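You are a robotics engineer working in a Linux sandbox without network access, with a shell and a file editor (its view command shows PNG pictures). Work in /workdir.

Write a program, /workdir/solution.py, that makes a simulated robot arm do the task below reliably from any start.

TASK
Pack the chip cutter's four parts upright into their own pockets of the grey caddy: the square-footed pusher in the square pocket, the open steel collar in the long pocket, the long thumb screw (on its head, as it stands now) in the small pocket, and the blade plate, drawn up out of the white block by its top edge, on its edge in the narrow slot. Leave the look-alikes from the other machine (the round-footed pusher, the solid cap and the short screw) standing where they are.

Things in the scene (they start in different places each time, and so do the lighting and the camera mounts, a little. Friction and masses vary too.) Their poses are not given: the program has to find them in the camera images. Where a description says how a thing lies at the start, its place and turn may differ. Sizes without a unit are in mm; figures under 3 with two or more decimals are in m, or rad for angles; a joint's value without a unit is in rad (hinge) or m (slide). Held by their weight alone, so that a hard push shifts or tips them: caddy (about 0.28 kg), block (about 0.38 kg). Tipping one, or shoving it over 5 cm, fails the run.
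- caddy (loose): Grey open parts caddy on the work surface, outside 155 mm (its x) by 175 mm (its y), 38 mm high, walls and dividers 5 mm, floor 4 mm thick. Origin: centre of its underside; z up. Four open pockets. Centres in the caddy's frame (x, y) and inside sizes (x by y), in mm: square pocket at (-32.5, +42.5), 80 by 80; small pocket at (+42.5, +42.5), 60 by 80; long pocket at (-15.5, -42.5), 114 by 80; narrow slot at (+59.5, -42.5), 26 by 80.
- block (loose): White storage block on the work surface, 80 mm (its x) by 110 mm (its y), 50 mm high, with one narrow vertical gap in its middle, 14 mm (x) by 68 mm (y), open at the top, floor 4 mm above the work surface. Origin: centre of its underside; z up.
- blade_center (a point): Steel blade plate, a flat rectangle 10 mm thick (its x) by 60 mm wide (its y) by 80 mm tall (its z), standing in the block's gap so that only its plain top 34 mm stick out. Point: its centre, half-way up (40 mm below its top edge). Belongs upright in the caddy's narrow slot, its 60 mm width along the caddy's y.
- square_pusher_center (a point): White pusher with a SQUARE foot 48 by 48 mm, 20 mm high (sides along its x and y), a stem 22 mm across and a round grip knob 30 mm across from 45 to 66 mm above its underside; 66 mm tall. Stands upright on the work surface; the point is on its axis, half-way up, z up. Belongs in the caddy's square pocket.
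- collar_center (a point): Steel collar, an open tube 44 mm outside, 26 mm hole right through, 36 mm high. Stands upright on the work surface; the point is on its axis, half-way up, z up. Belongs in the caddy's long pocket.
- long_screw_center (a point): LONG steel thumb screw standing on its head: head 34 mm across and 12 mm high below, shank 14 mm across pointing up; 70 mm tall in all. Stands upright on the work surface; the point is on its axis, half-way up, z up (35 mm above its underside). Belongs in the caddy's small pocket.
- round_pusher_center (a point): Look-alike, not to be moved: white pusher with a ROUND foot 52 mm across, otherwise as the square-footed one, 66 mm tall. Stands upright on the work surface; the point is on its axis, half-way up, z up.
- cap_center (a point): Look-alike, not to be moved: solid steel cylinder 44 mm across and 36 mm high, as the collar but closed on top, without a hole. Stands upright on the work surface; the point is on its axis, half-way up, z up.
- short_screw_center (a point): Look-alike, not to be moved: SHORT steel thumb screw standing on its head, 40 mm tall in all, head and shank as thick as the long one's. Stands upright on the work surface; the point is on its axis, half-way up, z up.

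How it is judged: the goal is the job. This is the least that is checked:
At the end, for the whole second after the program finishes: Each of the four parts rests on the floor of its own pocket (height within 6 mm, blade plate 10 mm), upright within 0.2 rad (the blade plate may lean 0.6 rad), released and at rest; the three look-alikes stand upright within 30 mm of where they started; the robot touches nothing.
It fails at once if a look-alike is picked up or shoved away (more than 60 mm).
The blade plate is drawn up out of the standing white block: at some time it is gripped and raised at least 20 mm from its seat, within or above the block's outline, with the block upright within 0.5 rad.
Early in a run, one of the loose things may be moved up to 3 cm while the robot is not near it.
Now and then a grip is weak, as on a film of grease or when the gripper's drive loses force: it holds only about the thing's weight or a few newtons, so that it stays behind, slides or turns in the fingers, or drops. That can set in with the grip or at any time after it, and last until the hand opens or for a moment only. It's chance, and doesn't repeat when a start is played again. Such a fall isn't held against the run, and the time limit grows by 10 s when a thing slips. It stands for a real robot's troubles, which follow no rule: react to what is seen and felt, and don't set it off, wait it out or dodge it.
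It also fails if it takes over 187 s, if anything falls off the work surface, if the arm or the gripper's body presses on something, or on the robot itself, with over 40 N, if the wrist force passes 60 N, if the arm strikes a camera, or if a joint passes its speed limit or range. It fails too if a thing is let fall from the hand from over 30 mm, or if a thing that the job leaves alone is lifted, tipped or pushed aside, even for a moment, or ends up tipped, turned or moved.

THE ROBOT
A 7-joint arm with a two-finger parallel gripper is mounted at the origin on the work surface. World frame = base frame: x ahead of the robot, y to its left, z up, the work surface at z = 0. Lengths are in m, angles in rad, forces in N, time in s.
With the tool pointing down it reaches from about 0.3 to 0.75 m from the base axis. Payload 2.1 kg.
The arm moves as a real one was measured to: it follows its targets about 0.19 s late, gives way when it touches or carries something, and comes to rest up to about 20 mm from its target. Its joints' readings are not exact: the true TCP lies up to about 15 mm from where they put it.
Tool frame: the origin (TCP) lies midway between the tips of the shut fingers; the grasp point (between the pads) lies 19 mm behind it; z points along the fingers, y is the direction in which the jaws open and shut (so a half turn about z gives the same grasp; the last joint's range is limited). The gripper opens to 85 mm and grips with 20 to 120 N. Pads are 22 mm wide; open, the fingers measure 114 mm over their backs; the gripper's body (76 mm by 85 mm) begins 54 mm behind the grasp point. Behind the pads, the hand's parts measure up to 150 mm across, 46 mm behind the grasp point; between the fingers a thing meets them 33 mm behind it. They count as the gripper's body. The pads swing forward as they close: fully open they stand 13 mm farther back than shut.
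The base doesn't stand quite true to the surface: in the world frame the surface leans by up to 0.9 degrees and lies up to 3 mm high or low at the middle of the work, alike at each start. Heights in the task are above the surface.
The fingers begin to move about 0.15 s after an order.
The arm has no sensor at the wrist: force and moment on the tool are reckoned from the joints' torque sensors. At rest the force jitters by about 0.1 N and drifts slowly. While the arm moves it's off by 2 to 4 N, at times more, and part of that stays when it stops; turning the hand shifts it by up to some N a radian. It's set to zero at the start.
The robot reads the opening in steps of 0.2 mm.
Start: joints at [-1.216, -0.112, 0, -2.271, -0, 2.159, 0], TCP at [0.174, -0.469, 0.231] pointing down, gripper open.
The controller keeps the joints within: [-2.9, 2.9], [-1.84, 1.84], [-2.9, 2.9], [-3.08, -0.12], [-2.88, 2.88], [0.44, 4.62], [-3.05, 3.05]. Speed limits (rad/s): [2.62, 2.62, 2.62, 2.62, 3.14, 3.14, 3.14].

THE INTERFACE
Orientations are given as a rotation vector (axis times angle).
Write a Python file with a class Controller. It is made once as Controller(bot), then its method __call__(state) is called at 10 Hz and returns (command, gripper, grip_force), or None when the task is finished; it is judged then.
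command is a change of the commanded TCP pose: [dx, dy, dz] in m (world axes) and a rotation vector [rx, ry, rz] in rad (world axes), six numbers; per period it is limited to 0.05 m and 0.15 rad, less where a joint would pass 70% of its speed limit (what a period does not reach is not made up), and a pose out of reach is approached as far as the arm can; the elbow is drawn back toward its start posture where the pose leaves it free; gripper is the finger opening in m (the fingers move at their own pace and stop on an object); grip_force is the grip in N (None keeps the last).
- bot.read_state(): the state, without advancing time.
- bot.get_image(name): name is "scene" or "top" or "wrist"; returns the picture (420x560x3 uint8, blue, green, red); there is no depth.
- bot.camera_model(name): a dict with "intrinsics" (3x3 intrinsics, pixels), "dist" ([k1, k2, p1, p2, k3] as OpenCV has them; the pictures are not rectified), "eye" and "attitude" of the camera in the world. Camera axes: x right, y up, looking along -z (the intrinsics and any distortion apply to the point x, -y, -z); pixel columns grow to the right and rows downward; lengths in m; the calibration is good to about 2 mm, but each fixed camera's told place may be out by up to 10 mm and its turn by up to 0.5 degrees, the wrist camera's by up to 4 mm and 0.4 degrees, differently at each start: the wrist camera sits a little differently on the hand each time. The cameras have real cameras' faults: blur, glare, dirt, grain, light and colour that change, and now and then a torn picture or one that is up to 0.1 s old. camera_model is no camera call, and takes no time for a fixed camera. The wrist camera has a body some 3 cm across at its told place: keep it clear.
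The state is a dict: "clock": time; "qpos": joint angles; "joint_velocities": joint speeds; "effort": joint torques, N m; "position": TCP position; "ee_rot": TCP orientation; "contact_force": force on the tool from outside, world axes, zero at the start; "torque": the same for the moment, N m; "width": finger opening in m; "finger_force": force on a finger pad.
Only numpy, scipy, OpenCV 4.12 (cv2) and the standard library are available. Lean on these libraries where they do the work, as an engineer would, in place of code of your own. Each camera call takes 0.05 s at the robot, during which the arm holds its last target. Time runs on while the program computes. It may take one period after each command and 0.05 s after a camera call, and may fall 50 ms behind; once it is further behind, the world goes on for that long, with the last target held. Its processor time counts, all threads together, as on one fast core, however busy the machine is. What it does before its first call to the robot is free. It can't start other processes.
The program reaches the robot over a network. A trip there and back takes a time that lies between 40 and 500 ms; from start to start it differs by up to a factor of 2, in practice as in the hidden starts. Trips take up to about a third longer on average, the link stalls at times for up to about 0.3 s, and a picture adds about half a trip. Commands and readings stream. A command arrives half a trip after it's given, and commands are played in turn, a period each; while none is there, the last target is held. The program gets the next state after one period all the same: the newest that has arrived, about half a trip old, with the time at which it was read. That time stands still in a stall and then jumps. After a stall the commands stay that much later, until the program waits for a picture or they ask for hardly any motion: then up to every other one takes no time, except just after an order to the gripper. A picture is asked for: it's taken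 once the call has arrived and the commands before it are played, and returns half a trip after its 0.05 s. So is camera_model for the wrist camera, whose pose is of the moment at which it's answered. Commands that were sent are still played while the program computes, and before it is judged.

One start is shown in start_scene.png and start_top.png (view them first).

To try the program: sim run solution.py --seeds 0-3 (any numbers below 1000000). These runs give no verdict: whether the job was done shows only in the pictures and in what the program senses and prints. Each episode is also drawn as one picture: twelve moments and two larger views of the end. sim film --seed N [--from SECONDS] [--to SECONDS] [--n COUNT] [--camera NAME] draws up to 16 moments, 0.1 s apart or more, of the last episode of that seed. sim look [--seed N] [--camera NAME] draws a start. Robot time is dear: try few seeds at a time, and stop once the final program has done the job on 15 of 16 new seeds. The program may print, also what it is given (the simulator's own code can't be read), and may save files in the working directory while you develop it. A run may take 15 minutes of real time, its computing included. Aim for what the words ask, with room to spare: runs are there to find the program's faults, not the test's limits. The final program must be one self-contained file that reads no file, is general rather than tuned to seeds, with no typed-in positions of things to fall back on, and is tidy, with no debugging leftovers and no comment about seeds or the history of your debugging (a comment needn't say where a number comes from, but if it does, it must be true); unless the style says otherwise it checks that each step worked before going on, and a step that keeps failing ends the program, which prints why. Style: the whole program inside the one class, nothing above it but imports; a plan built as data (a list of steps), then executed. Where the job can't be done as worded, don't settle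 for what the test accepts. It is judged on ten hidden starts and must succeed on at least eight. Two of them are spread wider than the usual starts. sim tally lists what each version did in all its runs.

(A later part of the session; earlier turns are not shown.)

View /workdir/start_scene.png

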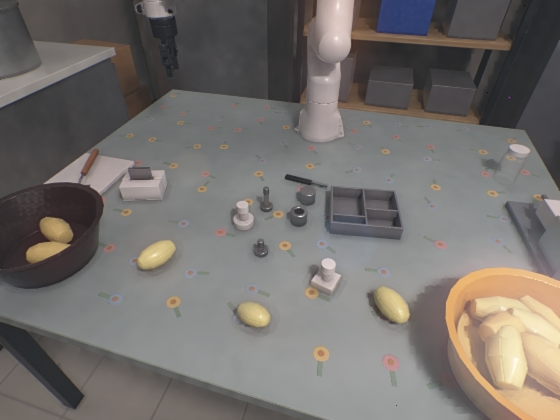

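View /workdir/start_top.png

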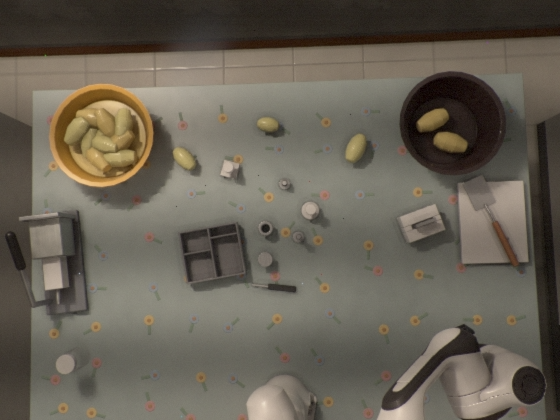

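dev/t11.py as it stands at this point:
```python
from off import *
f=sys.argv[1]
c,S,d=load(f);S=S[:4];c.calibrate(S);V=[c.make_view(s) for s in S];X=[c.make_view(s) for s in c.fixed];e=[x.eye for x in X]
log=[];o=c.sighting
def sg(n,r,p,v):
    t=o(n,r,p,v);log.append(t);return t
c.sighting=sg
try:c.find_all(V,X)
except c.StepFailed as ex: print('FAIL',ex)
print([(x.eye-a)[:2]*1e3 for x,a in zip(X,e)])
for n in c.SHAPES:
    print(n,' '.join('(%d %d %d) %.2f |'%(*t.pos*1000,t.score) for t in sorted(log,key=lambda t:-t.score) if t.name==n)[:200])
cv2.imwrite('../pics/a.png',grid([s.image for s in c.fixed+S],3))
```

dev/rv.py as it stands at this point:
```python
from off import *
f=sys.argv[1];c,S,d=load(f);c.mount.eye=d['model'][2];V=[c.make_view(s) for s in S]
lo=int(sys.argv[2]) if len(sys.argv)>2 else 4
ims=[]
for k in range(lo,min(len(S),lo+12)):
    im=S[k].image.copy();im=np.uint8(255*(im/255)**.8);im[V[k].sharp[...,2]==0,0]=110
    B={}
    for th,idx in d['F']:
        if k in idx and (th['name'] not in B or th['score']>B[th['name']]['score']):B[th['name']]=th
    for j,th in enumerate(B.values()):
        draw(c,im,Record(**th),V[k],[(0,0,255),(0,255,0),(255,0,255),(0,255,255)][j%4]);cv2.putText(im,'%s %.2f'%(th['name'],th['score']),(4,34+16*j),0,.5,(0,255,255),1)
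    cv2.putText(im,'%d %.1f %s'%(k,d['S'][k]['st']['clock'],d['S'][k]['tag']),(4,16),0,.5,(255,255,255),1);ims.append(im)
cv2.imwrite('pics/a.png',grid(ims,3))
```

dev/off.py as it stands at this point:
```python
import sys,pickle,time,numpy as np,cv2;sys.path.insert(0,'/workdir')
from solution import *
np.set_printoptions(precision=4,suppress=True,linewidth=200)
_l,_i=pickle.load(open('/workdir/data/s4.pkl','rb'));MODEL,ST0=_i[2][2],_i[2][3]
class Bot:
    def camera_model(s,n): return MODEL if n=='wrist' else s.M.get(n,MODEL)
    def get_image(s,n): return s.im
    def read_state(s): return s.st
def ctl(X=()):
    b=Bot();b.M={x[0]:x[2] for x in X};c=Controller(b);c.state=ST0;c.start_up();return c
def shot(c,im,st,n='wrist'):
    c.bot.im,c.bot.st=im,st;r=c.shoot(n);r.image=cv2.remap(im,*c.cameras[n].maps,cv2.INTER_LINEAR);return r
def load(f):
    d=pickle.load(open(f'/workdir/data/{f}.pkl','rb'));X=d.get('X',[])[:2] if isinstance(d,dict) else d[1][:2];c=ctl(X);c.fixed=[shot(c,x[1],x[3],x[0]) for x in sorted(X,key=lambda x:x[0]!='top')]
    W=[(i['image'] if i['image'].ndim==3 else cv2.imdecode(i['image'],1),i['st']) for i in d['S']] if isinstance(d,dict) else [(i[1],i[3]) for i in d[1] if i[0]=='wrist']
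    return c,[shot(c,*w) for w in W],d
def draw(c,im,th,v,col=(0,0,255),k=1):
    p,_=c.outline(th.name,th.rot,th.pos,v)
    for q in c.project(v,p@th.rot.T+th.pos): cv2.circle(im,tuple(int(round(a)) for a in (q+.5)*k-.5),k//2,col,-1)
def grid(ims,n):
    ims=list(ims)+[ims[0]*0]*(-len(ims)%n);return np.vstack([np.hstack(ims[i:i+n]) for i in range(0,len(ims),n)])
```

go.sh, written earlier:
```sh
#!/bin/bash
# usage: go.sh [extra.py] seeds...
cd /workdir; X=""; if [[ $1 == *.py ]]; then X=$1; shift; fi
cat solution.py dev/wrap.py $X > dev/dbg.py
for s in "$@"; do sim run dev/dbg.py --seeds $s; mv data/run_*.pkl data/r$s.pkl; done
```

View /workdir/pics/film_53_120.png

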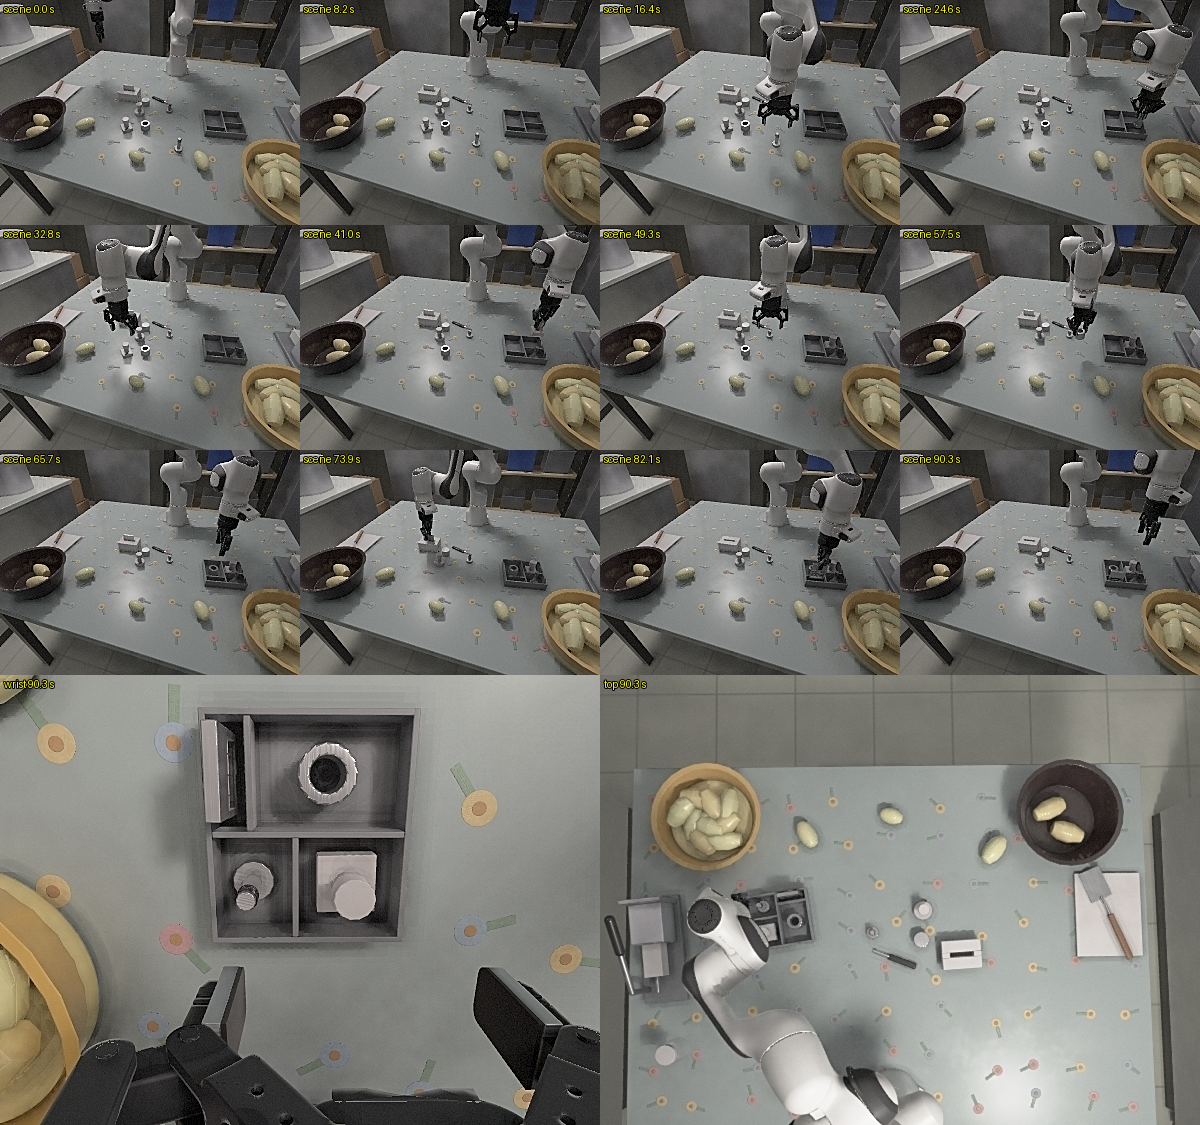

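```bash
cd /workdir && cat > dev/x_slid.py <<'E'

_i2=Controller.__init__
def _init2(s,bot):
    _i2(s,bot); s.plan=[p for p in s.plan if p[1]!='collar' and p[0]!='inspect']
Controller.__init__=_init2
_g=Controller.grasp
def _g2(s,*a):
    yield from _g(s,*a)
    s.held.pos=s.held.pos+{'long screw':[0,0,-.014],'square pusher':[-.006,0,0],'blade':[0,0,-.015]}[s.held.name]
Controller.grasp=_g2
_f=Controller.from_hand
def _f2(s,v):
    print('   in-hand view %.1f'%s.state['clock']);return _f(s,v)
Controller.from_hand=_f2
E
dev/go.sh dev/x_slid.py 120
```

```text
seed 120: ran (72.94 s, 4.93 s of it while the program computed)
  peaks (forces smoothed over 0.04 s; joint_speed as a share of its limit): {'wrist_N': 8.26, 'joint_speed': 0.37}
  printed:
    0.0 survey None
       found caddy 0.46 block 0.40 square pusher 0.43 round pusher 0.46 collar 0.58 cap 0.56 long screw 0.37 short screw 0.39 0.004916297135721535
    10.1 pick long screw
       measure long screw [0.6803 0.1219 0.0055] d [-11.7361   0.8526   0.5846] yaw 0.00 sc 0.44
       fits 
       closed 0.0122 58.6 [ 0.0011  0.0007 -0.0001  0.0041  0.0012 -0.0052]
    21.2 place long screw
       in-hand view 23.9
       held [ 1.0212  0.     23.3171] [ 1.0212  0.     23.3171] tilt 0.00 ['0.37', '0.44']
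       measure caddy [0.5109 0.3163 0.0055] d [-4.062   0.2921  0.5733] yaw 0.15 sc 0.65
       gap 15.2 mm err [-0.0007  0.0002  0.0048  0.0077  0.0082]
    28.0 check long screw
       packed long screw True 0.60 [ 3.5397 -0.5885 -3.613 ] tilt 0.00
    29.1 pick square pusher
       measure square pusher [ 0.6536 -0.1201 -0.001 ] d [-6.4047  3.9475 -3.9608] yaw 0.68 sc 0.57
       fits square pusher 0.56
       closed 0.0283 59.1 [ 0.0019 -0.0004 -0.0007 -0.0033 -0.0038 -0.0043]
    37.6 place square pusher
       in-hand view 41.8
       in-hand view 43.4
       held [-4.3917  0.     37.9377] [-4.3917  0.     37.9377] tilt 0.00 ['0.10', '0.43']
       measure caddy [0.5106 0.317  0.0057] d [-0.3031  0.693   0.2063] yaw 0.14 sc 0.62
       gap -0.7 mm err [-0.0005  0.0007  0.0031  0.0013 -0.0022]
    48.6 check square pusher
       packed square pusher True 0.65 [ 3.9504 -1.0199  7.8829] tilt 0.00
    49.5 pick blade
       measure block [ 0.4005 -0.2096  0.0015] d [-2.5312 -4.6169 -3.4484] yaw 0.04 sc 0.54
       fits block 0.54
       closed 0.0088 60.6 [ 0.0012 -0.0013 -0.0004 -0.0037  0.0001  0.0015]
    58.1 place blade
       in-hand view 62.5
       in-hand view 64.1
       held [-1.9581  0.     40.3496] [-0.7102  0.     65.2076] tilt 0.01 ['0.12', '0.32']
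       measure caddy [0.5129 0.3148 0.0037] d [ 2.2581 -2.1754 -1.9819] yaw 0.14 sc 0.50
       gap -0.9 mm err [-0.0004  0.0004  0.0044  0.0058  0.001 ]
    70.4 check blade
       packed blade True 0.64 [ 0.7876 -1.5466 -0.2386] tilt 0.01
    All four parts are packed.
seed 120 drawn, picture: /workdir/pics/film_54_120.png
1 run
```

```bash
cd /workdir && python3 -m pyflakes solution.py 2>&1 | head; md5sum solution.py; sim run solution.py --seeds 124-127
```

```text
a7b6459db49c0eb871b4cbff5c28d131  solution.py
seed 124: ran (89.17 s, 5.29 s of it while the program computed)
  peaks (forces smoothed over 0.04 s; joint_speed as a share of its limit): {'wrist_N': 6.85, 'joint_speed': 0.38}
  printed:
    All four parts are packed.
seed 125: ran (98.55 s, 5.45 s of it while the program computed)
  peaks (forces smoothed over 0.04 s; joint_speed as a share of its limit): {'wrist_N': 9.09, 'joint_speed': 0.37}
  printed:
    All four parts are packed.
seed 126: ran (97.67 s, 5.5 s of it while the program computed)
  peaks (forces smoothed over 0.04 s; joint_speed as a share of its limit): {'wrist_N': 4.7, 'joint_speed': 0.43}
  printed:
    76.8 s: 'pick blade' failed: the grip was weak
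    All four parts are packed.
seed 127: ran (98.72 s, 5.22 s of it while the program computed)
  peaks (forces smoothed over 0.04 s; joint_speed as a share of its limit): {'wrist_N': 11.08, 'joint_speed': 0.49}
  printed:
    All four parts are packed.
seed 124 drawn, picture: /workdir/pics/film_58_124.png
seed 125 drawn, picture: /workdir/pics/film_58_125.png
seed 126 drawn, picture: /workdir/pics/film_58_126.png
seed 127 drawn, picture: /workdir/pics/film_58_127.png
4 run
```

View /workdir/pics/film_58_124.png

View /workdir/pics/film_58_125.png

View /workdir/pics/film_58_126.png

View /workdir/pics/film_58_127.png

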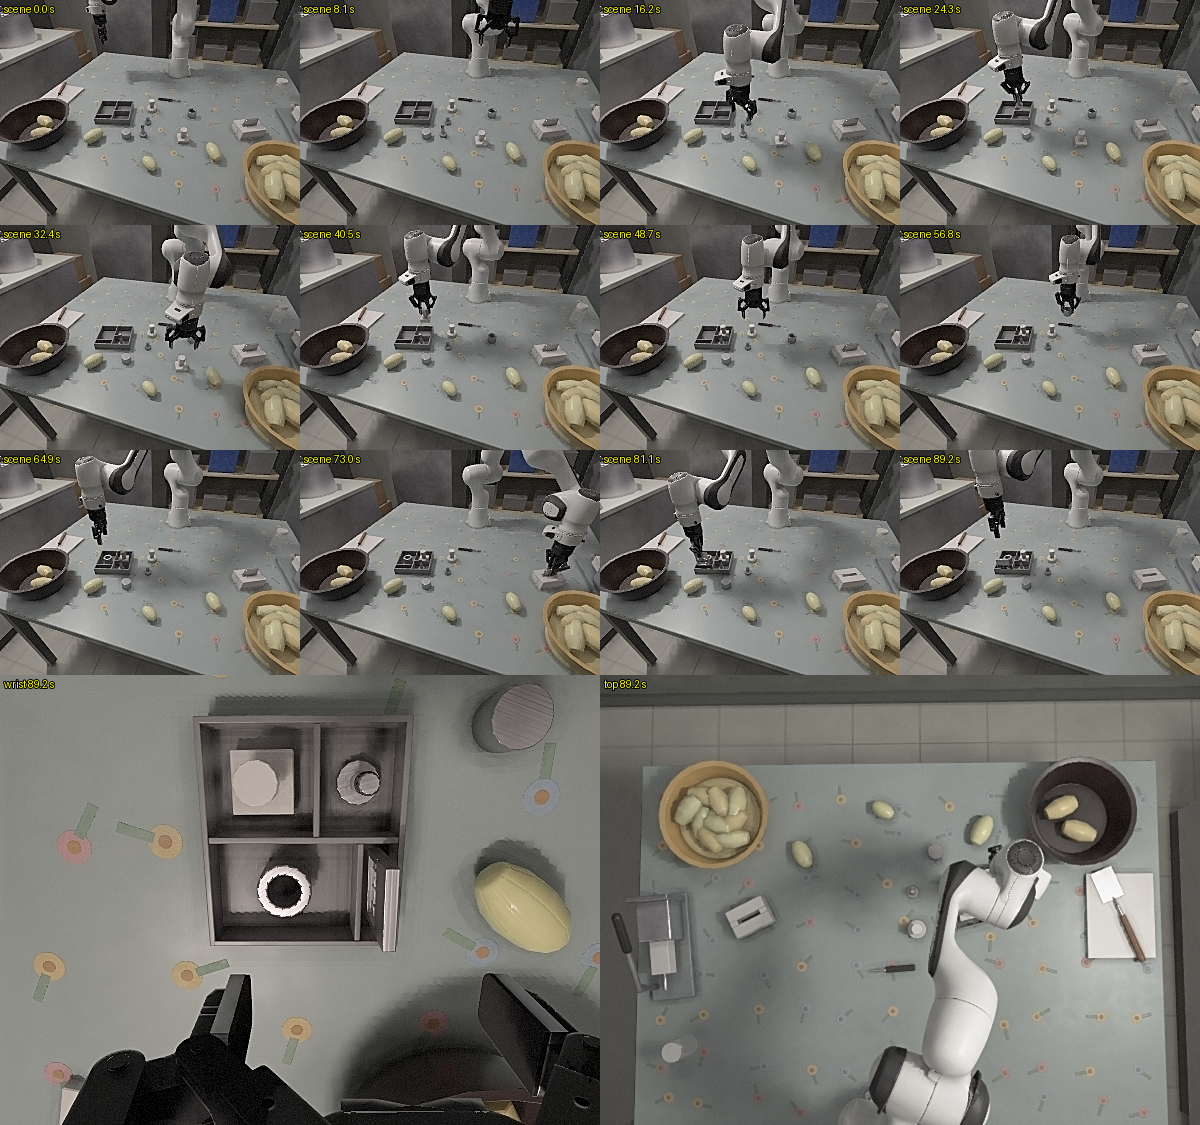

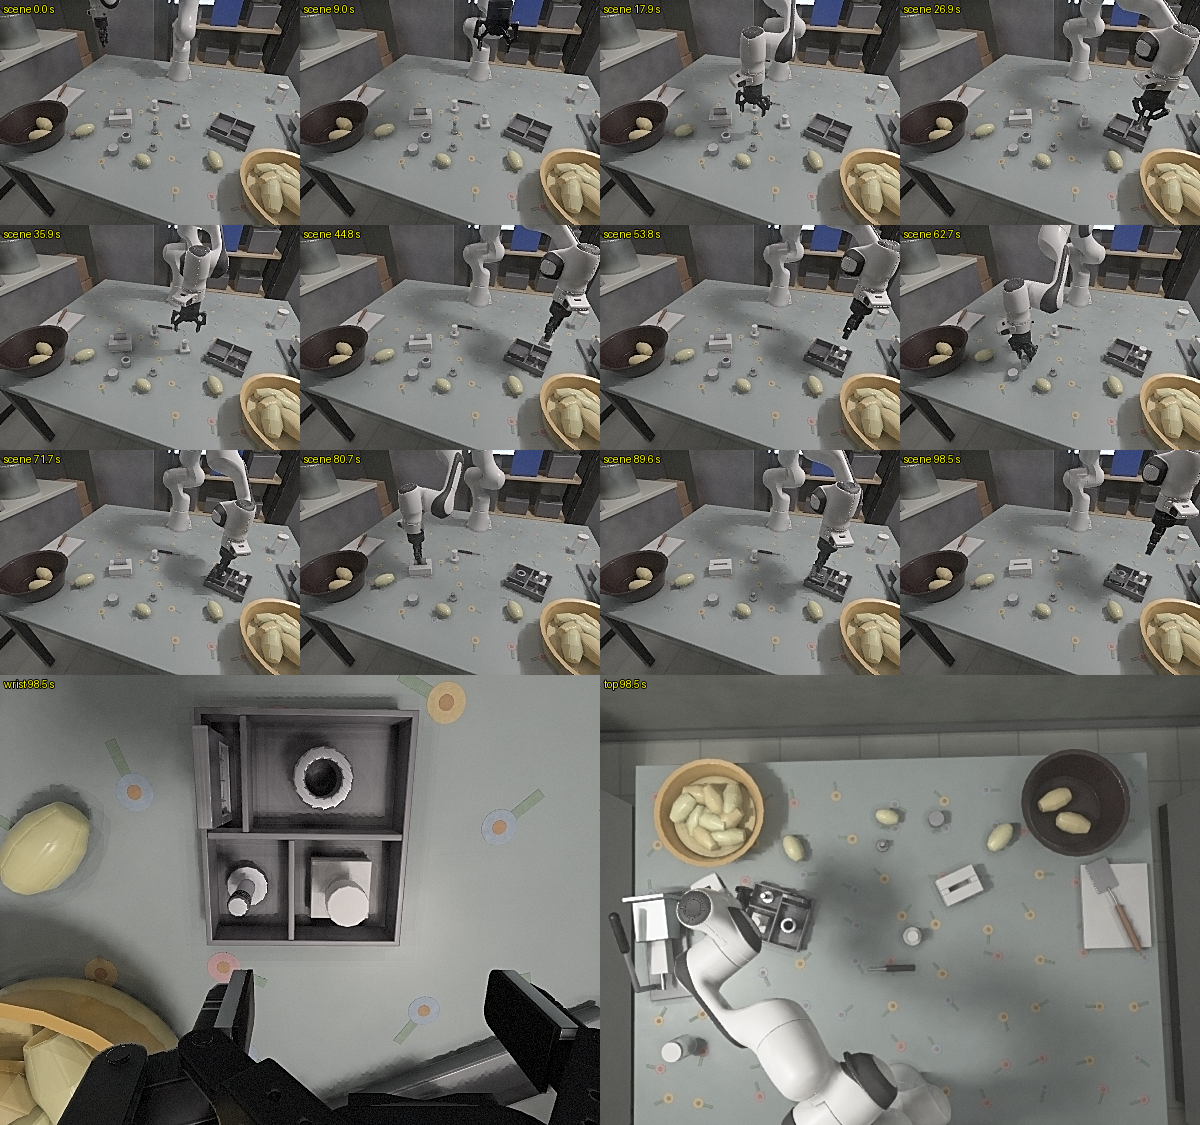

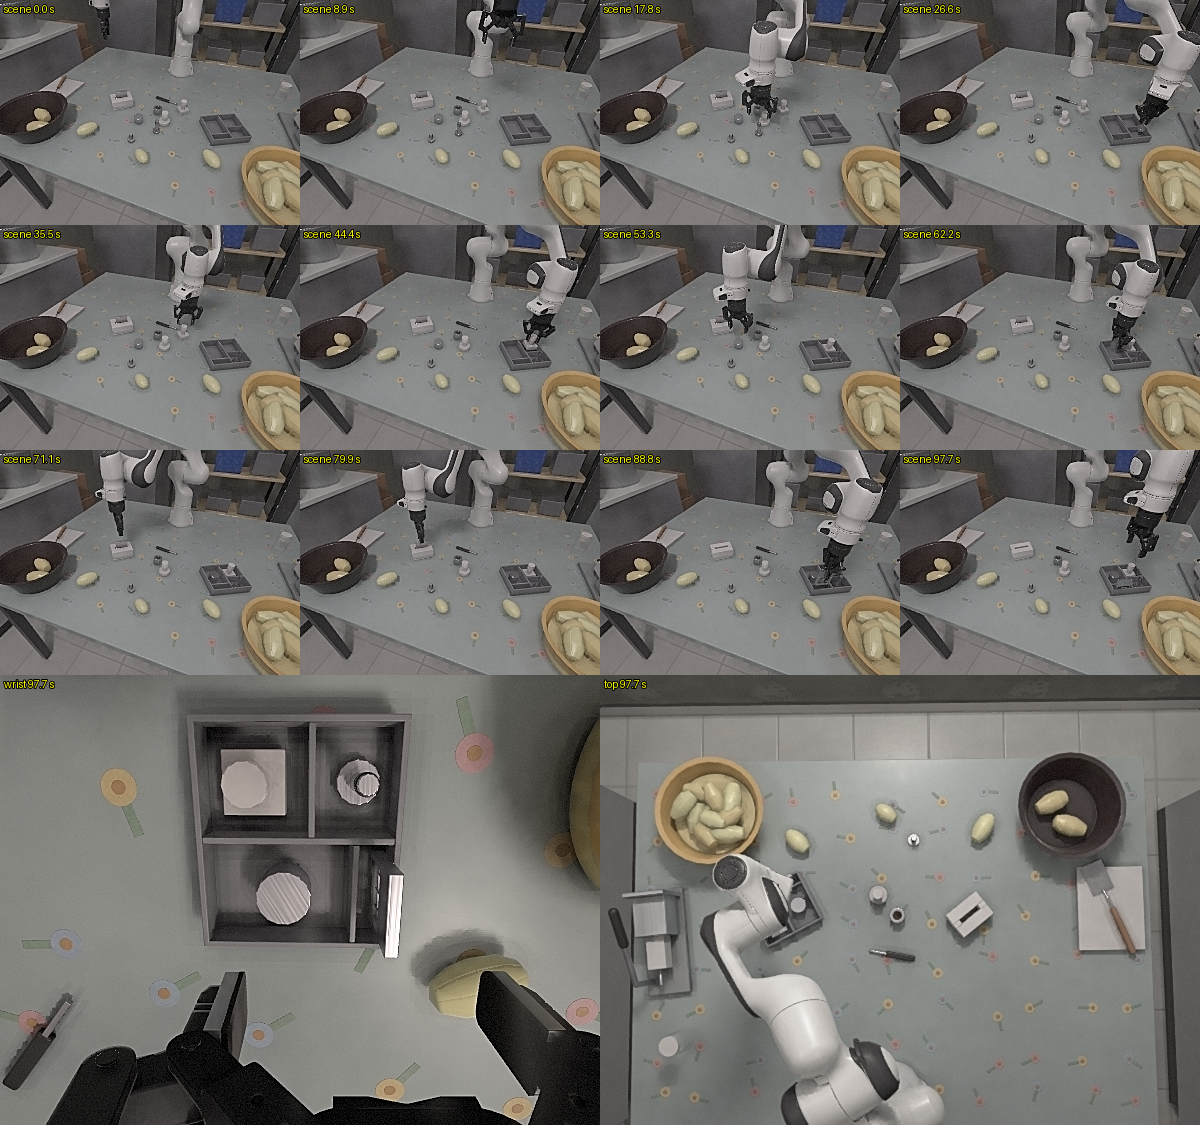

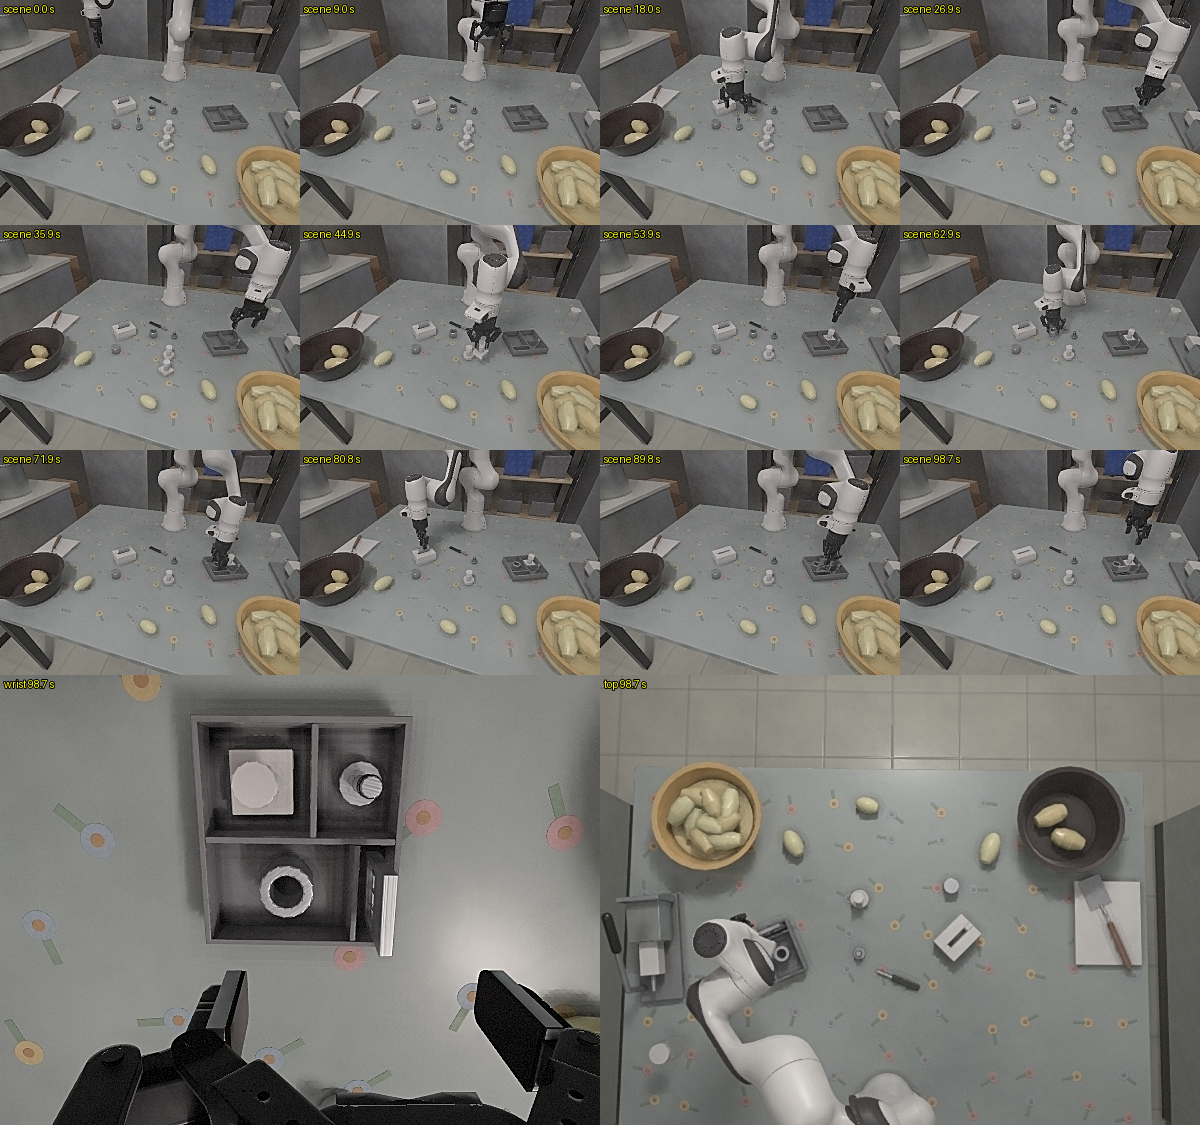

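```bash
cd /workdir && cat > dev/x_col.py <<'E'

_i2=Controller.__init__
def _init2(s,bot):
    _i2(s,bot); s.plan=[p for p in s.plan[:8]]
Controller.__init__=_init2
def _pk2(s,n):
    s.tag='pick '+n
    if n=='collar':
        yield from s.approach(n);print('   collar at',s.things['collar'].pos,'cap at',s.things['cap'].pos)
    else: yield from _Base.pick(s,n)
Controller.pick=_pk2
E
dev/go.sh dev/x_col.py 126; cd dev; python3 t11.py r126 | cut -c1-200; cp ../pics/a.png ../pics/b.png; cd ..; python3 dev/rv.py r126 4
```

View /workdir/pics/b.png

View /workdir/pics/a.png

```text
seed 126: ran (52.64 s, 4.63 s of it while the program computed)
  peaks (forces smoothed over 0.04 s; joint_speed as a share of its limit): {'wrist_N': 7.48, 'joint_speed': 0.43}
  printed:
    0.0 survey None
       found caddy 0.48 block 0.55 square pusher 0.54 round pusher 0.54 collar 0.52 cap 0.66 long screw 0.40 short screw 0.43 0.001067439585604079
       measure long screw [ 0.6398  0.0313 -0.0006] d [-7.2112 -0.7475 -1.6936] yaw 0.00 sc 0.60
       fits cap 0.70
       closed 0.0124 58.4 [ 0.0008  0.0005 -0.0009  0.0034  0.0006 -0.0064]
    22.8 place long screw
       held [ 0.7512 -0.     37.9486] [-1.4822  0.     33.389 ] tilt 0.00 ['0.34', '0.35']
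       measure caddy [0.521  0.3124 0.0053] d [-3.0084 -1.6133  4.2427] yaw 0.48 sc 0.64
       gap 2.1 mm err [-0.0009 -0.0005 -0.0019  0.0035 -0.0047]
    30.9 check long screw
       packed long screw True 0.64 [ 4.7311  0.0668 -3.7498] tilt 0.00
       measure square pusher [ 0.4387  0.1047 -0.0019] d [-2.3165  0.7255 -2.6188] yaw 0.73 sc 0.61
       fits square pusher 0.61
       closed 0.0285 59.0 [ 0.0019  0.0006 -0.0001  0.0025 -0.002  -0.004 ]
    39.5 place square pusher
       held [ 1.6843  0.     37.4008] [ 0.1599  0.     33.7249] tilt 0.00 ['0.40', '0.47']
       measure caddy [0.5202 0.3145 0.0062] d [-0.7475  2.1107  0.9319] yaw 0.48 sc 0.45
       gap -0.8 mm err [-0.0016  0.0005  0.0034  0.0072 -0.0008]
    47.5 check square pusher
       packed square pusher True 0.63 [ 3.4353 -0.5661 -1.4315] tilt 0.00
       measure collar [ 0.4976 -0.0182  0.0006] d [-4.655   0.2804 -0.5922] yaw 0.00 sc 0.46
       fits cap 0.67
       collar at [ 0.4976 -0.0182  0.0006] cap at [ 0.5955 -0.0857 -0.0017]
    All four parts are packed.
seed 126 drawn, picture: /workdir/pics/film_59_126.png
1 run
[array([15., -6.]), array([ 27., -15.])]
caddy (524 314 0) 0.48 | (490 396 -12) 0.24 | (466 285 -12) 0.23 | (562 238 -12) 0.22 |
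block (497 -229 0) 0.55 | (496 -229 -12) 0.55 | (509 -218 -12) 0.32 | (561 -574 -12) 0.11 |
blade 
blade top 
square pusher (441 104 0) 0.54 | (562 35 -12) 0.38 | (501 -19 -12) 0.29 | (585 -86 -12) 0.28 | (585 -86 -12) 0.26 | (384 -297 -12) 0.21 | (723 -62 -12) 0.20 | (718 -264 -12) 0.18 | (631 19 -12) 0.18 |
round pusher (562 36 0) 0.54 | (441 104 -12) 0.43 | (585 -88 -12) 0.34 | (585 -88 -12) 0.34 | (500 -15 -12) 0.32 | (722 -60 -12) 0.26 | (716 -263 -12) 0.21 | (385 -298 -12) 0.21 | (696 266 -12) 0.20 |
collar (600 -87 -12) 0.53 | (501 -17 0) 0.52 | (588 -87 -12) 0.30 | (711 -49 -12) 0.30 | (561 40 -12) 0.29 | (444 103 -12) 0.26 | (646 35 -12) 0.23 | (372 -302 -12) 0.21 | (710 -256 -12) 0.20 | (701 2
cap (600 -87 0) 0.66 | (500 -19 -12) 0.59 | (576 -87 -12) 0.41 | (721 -63 -12) 0.36 | (559 38 -12) 0.35 | (444 98 -12) 0.30 | (718 -265 -12) 0.25 | (646 34 -12) 0.24 | (708 258 -12) 0.24 | (373 -303 -
long screw (647 32 0) 0.40 | (728 -71 -12) 0.32 | (440 105 -12) 0.30 | (579 28 -12) 0.27 | (596 -87 -12) 0.24 | (594 -87 -12) 0.21 | (264 -148 -12) 0.17 | (711 -253 -12) 0.13 | (255 252 -12) 0.12 | (6
short screw (728 -70 0) 0.43 | (650 32 -12) 0.37 | (440 105 -12) 0.34 | (579 28 -12) 0.34 | (596 -87 -12) 0.29 | (594 -87 -12) 0.25 | (257 248 -12) 0.19 | (262 -150 -12) 0.19 | (712 -263 -12) 0.14 | (
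```

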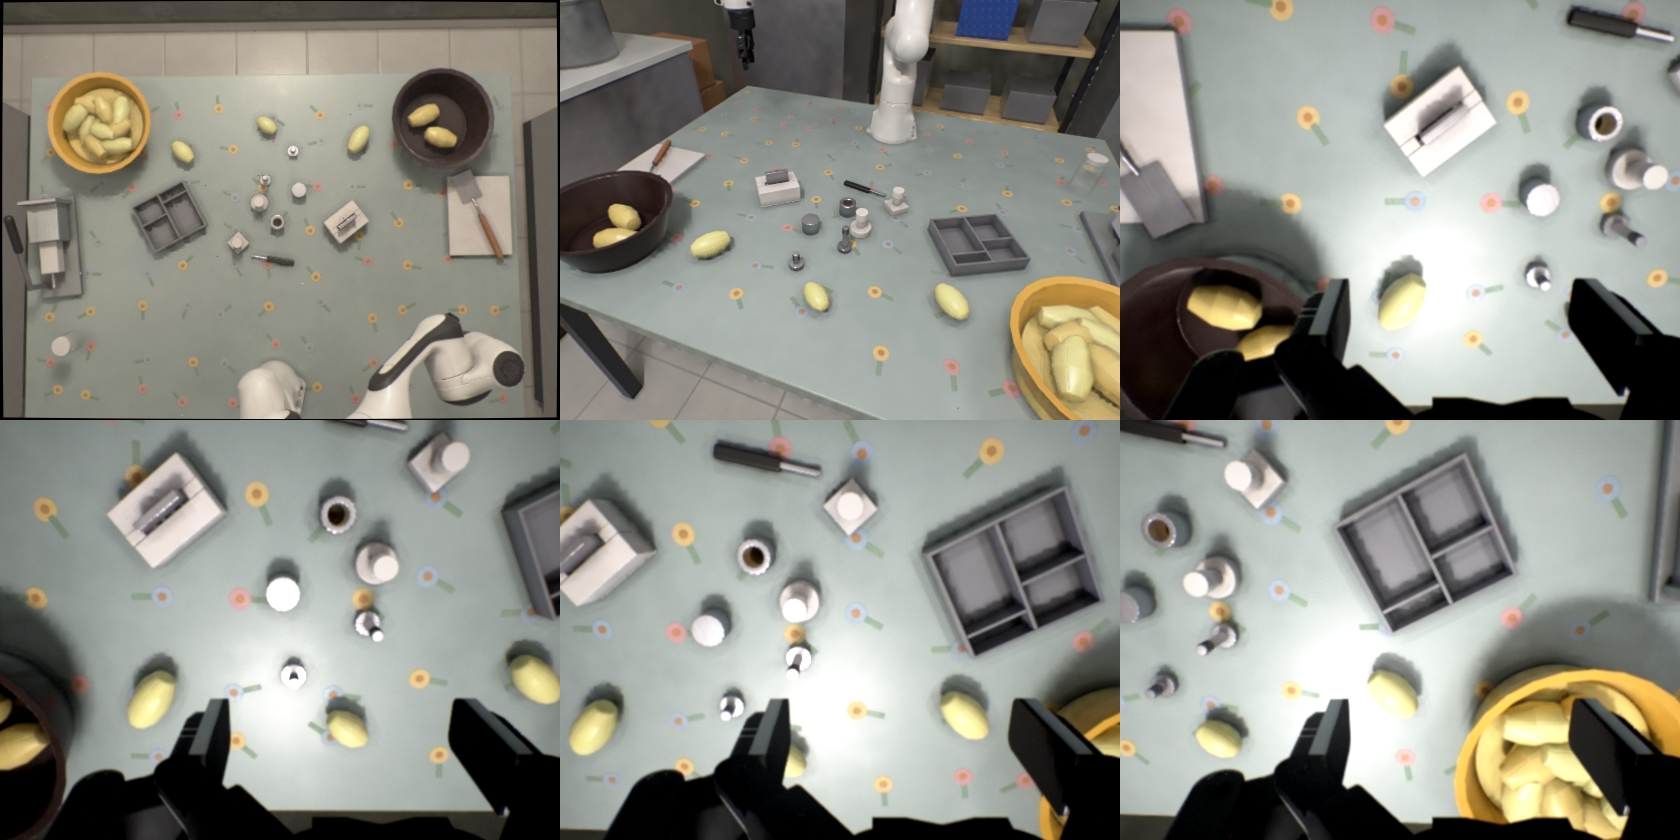

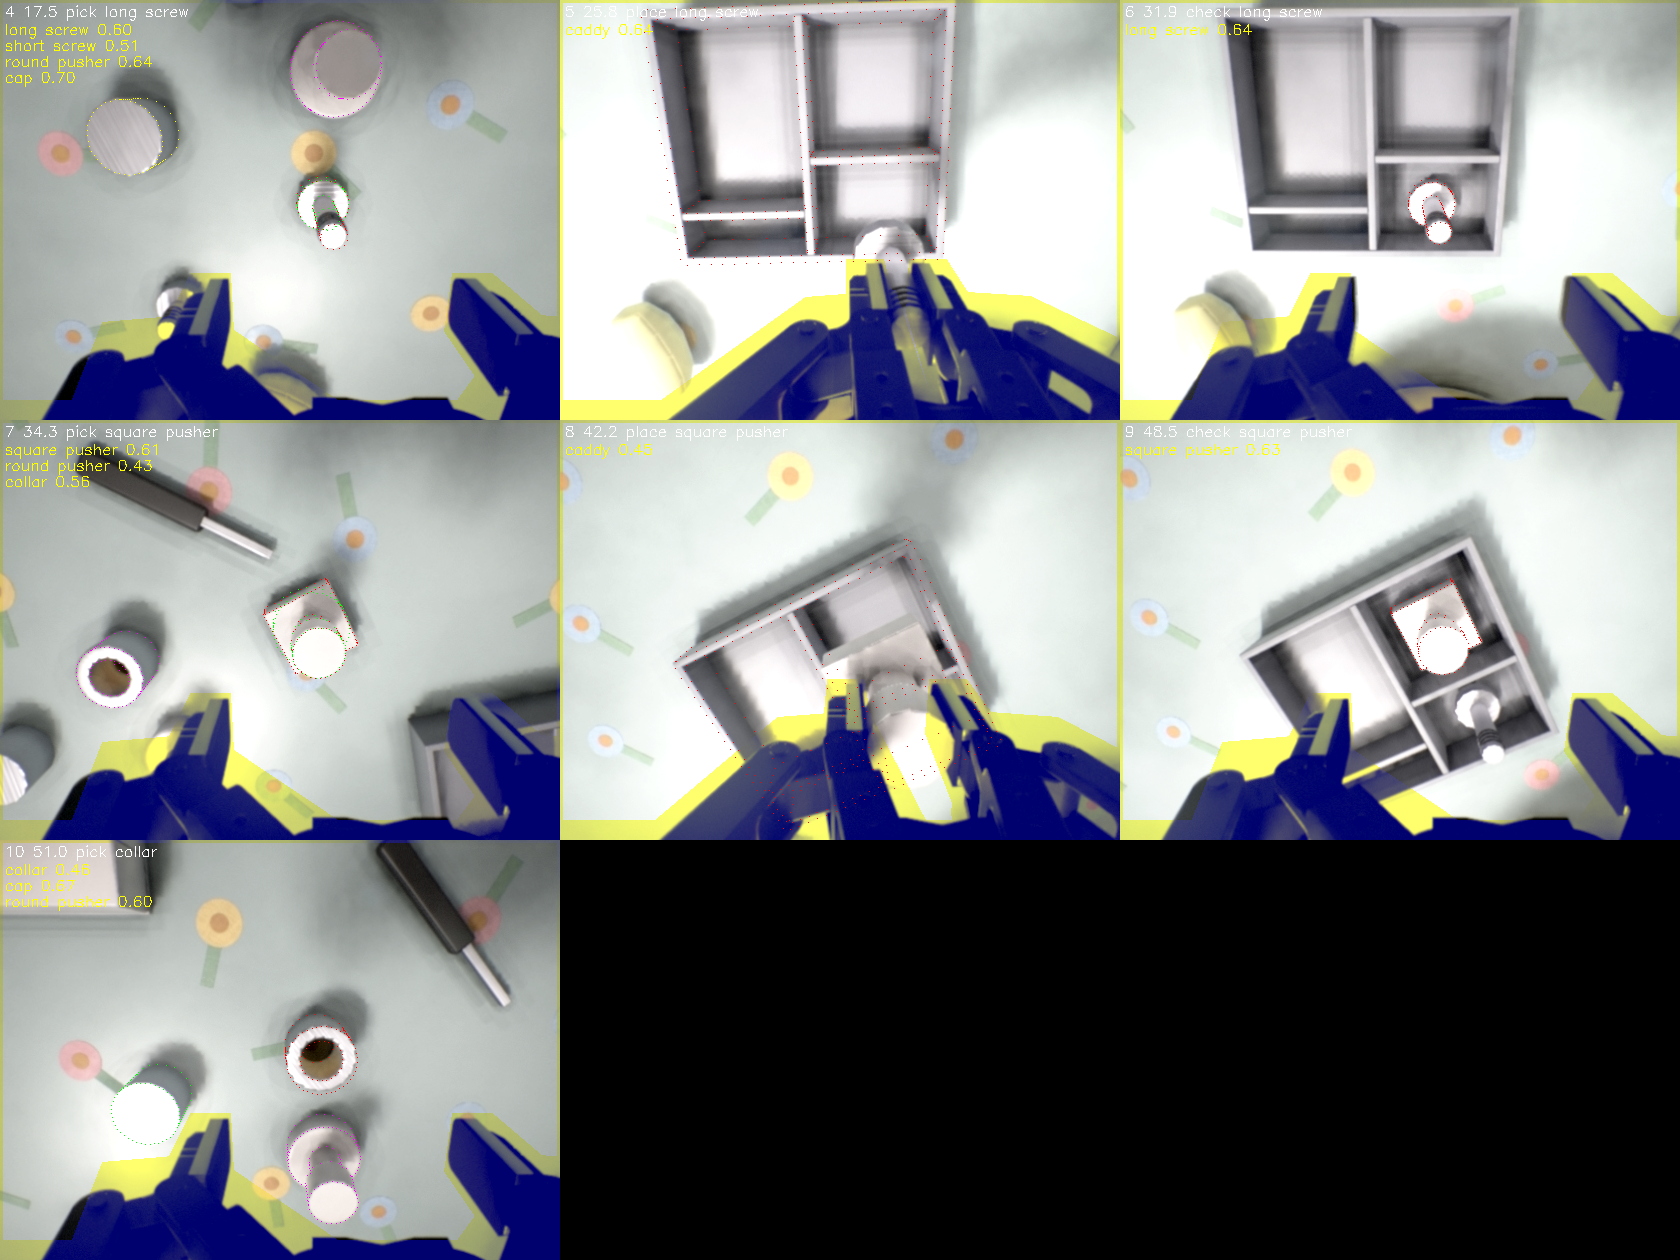

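```bash
cd /workdir/dev && cat > t19.py <<'E'
from off import *
P=Controller.PARTS
R={}
for f in 'r4 r6 r9 r11 r18 r21 r22 r23 r25 r26 r27 r28 r29 r120 r126'.split():
    c,S,d=load(f);c.mount.eye=d['model'][2];c.things={}
    for k,x in enumerate(d['S']):
        if not x['tag'].startswith('pick'):continue
        B={}
        for t,i in d['F']:
            if i==[k] and t['name'] in c.SMALL and t['score']>.36:
                B.setdefault(t['name'],[]).append(t)
        ts=[t for l in B.values() for t in l];ts.sort(key=lambda t:-t['score'])
        target=x['tag'][5:];v=c.make_view(S[k]);z=S[k].warm*0
        w=c.make_view(Record(**{**vars(S[k]),'warm':z,'glare':z}))
        g=c.make_view(Record(**{**vars(S[k]),'glare':z}))
        hand=S[k].pos
        for n,p in P.items():
            if not p.twin:continue
            done=[]
            for t in ts:
                if t['name'] not in (n,p.twin) or any(dist(t['pos'],q)<.03 for q in done):continue
                done.append(t['pos'])
                under=dist(t['pos'][:2],hand[:2])<.03
                truth=(n if under and target==n else t['name'])
                if not under and dist(t['pos'][:2],hand[:2])>.13: continue
                if not under and t['pos'][2]>hand[2]-.112 and n!='collar' and 0: continue
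                r=[]
                for u in (v,g,w):
                    a,b=(c.fit(m,c.all_turns(m,.2),t['pos'],[u],.008,.0015).score for m in (n,p.twin));r.append(a/b)
                R.setdefault((n,truth,under),[]).append((r,f,k))
for key in sorted(R):
    for j,lab in enumerate(('now','noglare','plain')):
        r=sorted(R[key],key=lambda x:x[0][j],reverse=key[0]!=key[1])
        print(key,len(r),lab,' | '.join('%.2f %s/%d'%(x[0][j],x[1],x[2]) for x in r[:6]))
E
python3 t19.py
```

```text
('collar', 'cap', False) 10 now 0.91 r126/10 | 0.73 r28/7 | 0.69 r11/10 | 0.69 r126/4 | 0.69 r23/7 | 0.65 r26/7
('collar', 'cap', False) 10 noglare 0.73 r28/7 | 0.70 r126/10 | 0.69 r11/10 | 0.69 r126/4 | 0.69 r23/7 | 0.65 r26/7
('collar', 'cap', False) 10 plain 0.73 r28/7 | 0.70 r126/10 | 0.69 r11/10 | 0.69 r126/4 | 0.69 r23/7 | 0.65 r26/7
('collar', 'collar', False) 11 now 0.97 r25/4 | 0.97 r22/4 | 1.01 r120/7 | 1.03 r29/4 | 1.05 r21/10 | 1.06 r9/4
('collar', 'collar', False) 11 noglare 0.97 r25/4 | 0.97 r22/4 | 1.00 r120/7 | 1.03 r29/4 | 1.05 r21/10 | 1.06 r9/4
('collar', 'collar', False) 11 plain 0.97 r25/4 | 1.03 r29/4 | 1.03 r22/4 | 1.03 r120/7 | 1.03 r22/7 | 1.04 r9/4
('collar', 'collar', True) 13 now 0.83 r126/10 | 0.94 r4/10 | 0.97 r11/10 | 1.01 r6/10 | 1.01 r22/10 | 1.03 r23/10
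('collar', 'collar', True) 13 noglare 0.83 r126/10 | 0.94 r4/10 | 0.97 r11/10 | 1.01 r6/10 | 1.01 r22/10 | 1.03 r23/10
('collar', 'collar', True) 13 plain 0.94 r4/10 | 0.96 r11/10 | 1.01 r22/10 | 1.01 r6/10 | 1.03 r23/10 | 1.05 r21/19
('long screw', 'long screw', True) 15 now 1.14 r18/4 | 1.21 r126/4 | 1.22 r25/4 | 1.25 r23/4 | 1.25 r22/4 | 1.26 r27/4
('long screw', 'long screw', True) 15 noglare 1.14 r18/4 | 1.22 r25/4 | 1.22 r126/4 | 1.25 r23/4 | 1.25 r22/4 | 1.26 r27/4
('long screw', 'long screw', True) 15 plain 1.14 r18/4 | 1.21 r25/4 | 1.21 r126/4 | 1.25 r23/4 | 1.25 r22/4 | 1.26 r27/4
('long screw', 'short screw', False) 7 now 0.79 r11/7 | 0.73 r23/10 | 0.72 r11/10 | 0.70 r22/10 | 0.68 r18/10 | 0.68 r28/10
('long screw', 'short screw', False) 7 noglare 0.79 r11/7 | 0.73 r23/10 | 0.72 r11/10 | 0.70 r22/10 | 0.68 r18/10 | 0.68 r28/10
('long screw', 'short screw', False) 7 plain 0.79 r11/7 | 0.73 r23/10 | 0.72 r11/10 | 0.70 r22/10 | 0.68 r18/10 | 0.68 r28/10
('square pusher', 'round pusher', False) 12 now 0.84 r25/4 | 0.78 r21/4 | 0.77 r22/7 | 0.75 r21/7 | 0.69 r18/4 | 0.68 r28/10
('square pusher', 'round pusher', False) 12 noglare 0.84 r25/4 | 0.78 r21/4 | 0.77 r22/7 | 0.75 r21/7 | 0.69 r18/4 | 0.68 r28/10
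('square pusher', 'round pusher', False) 12 plain 0.84 r25/4 | 0.78 r21/4 | 0.78 r22/7 | 0.75 r21/7 | 0.69 r28/10 | 0.69 r18/4
('square pusher', 'square pusher', False) 3 now 1.20 r27/4 | 1.34 r25/4 | 1.48 r18/10
('square pusher', 'square pusher', False) 3 noglare 1.20 r27/4 | 1.34 r25/4 | 1.48 r18/10
('square pusher', 'square pusher', False) 3 plain 1.20 r27/4 | 1.31 r25/4 | 1.48 r18/10
('square pusher', 'square pusher', True) 17 now 1.27 r22/7 | 1.33 r9/7 | 1.33 r27/8 | 1.33 r4/7 | 1.38 r28/7 | 1.40 r21/13
('square pusher', 'square pusher', True) 17 noglare 1.27 r22/7 | 1.33 r9/7 | 1.33 r27/8 | 1.33 r4/7 | 1.38 r28/7 | 1.40 r126/7
('square pusher', 'square pusher', True) 17 plain 1.23 r22/7 | 1.33 r27/8 | 1.33 r9/7 | 1.33 r4/7 | 1.36 r28/7 | 1.37 r21/16
```

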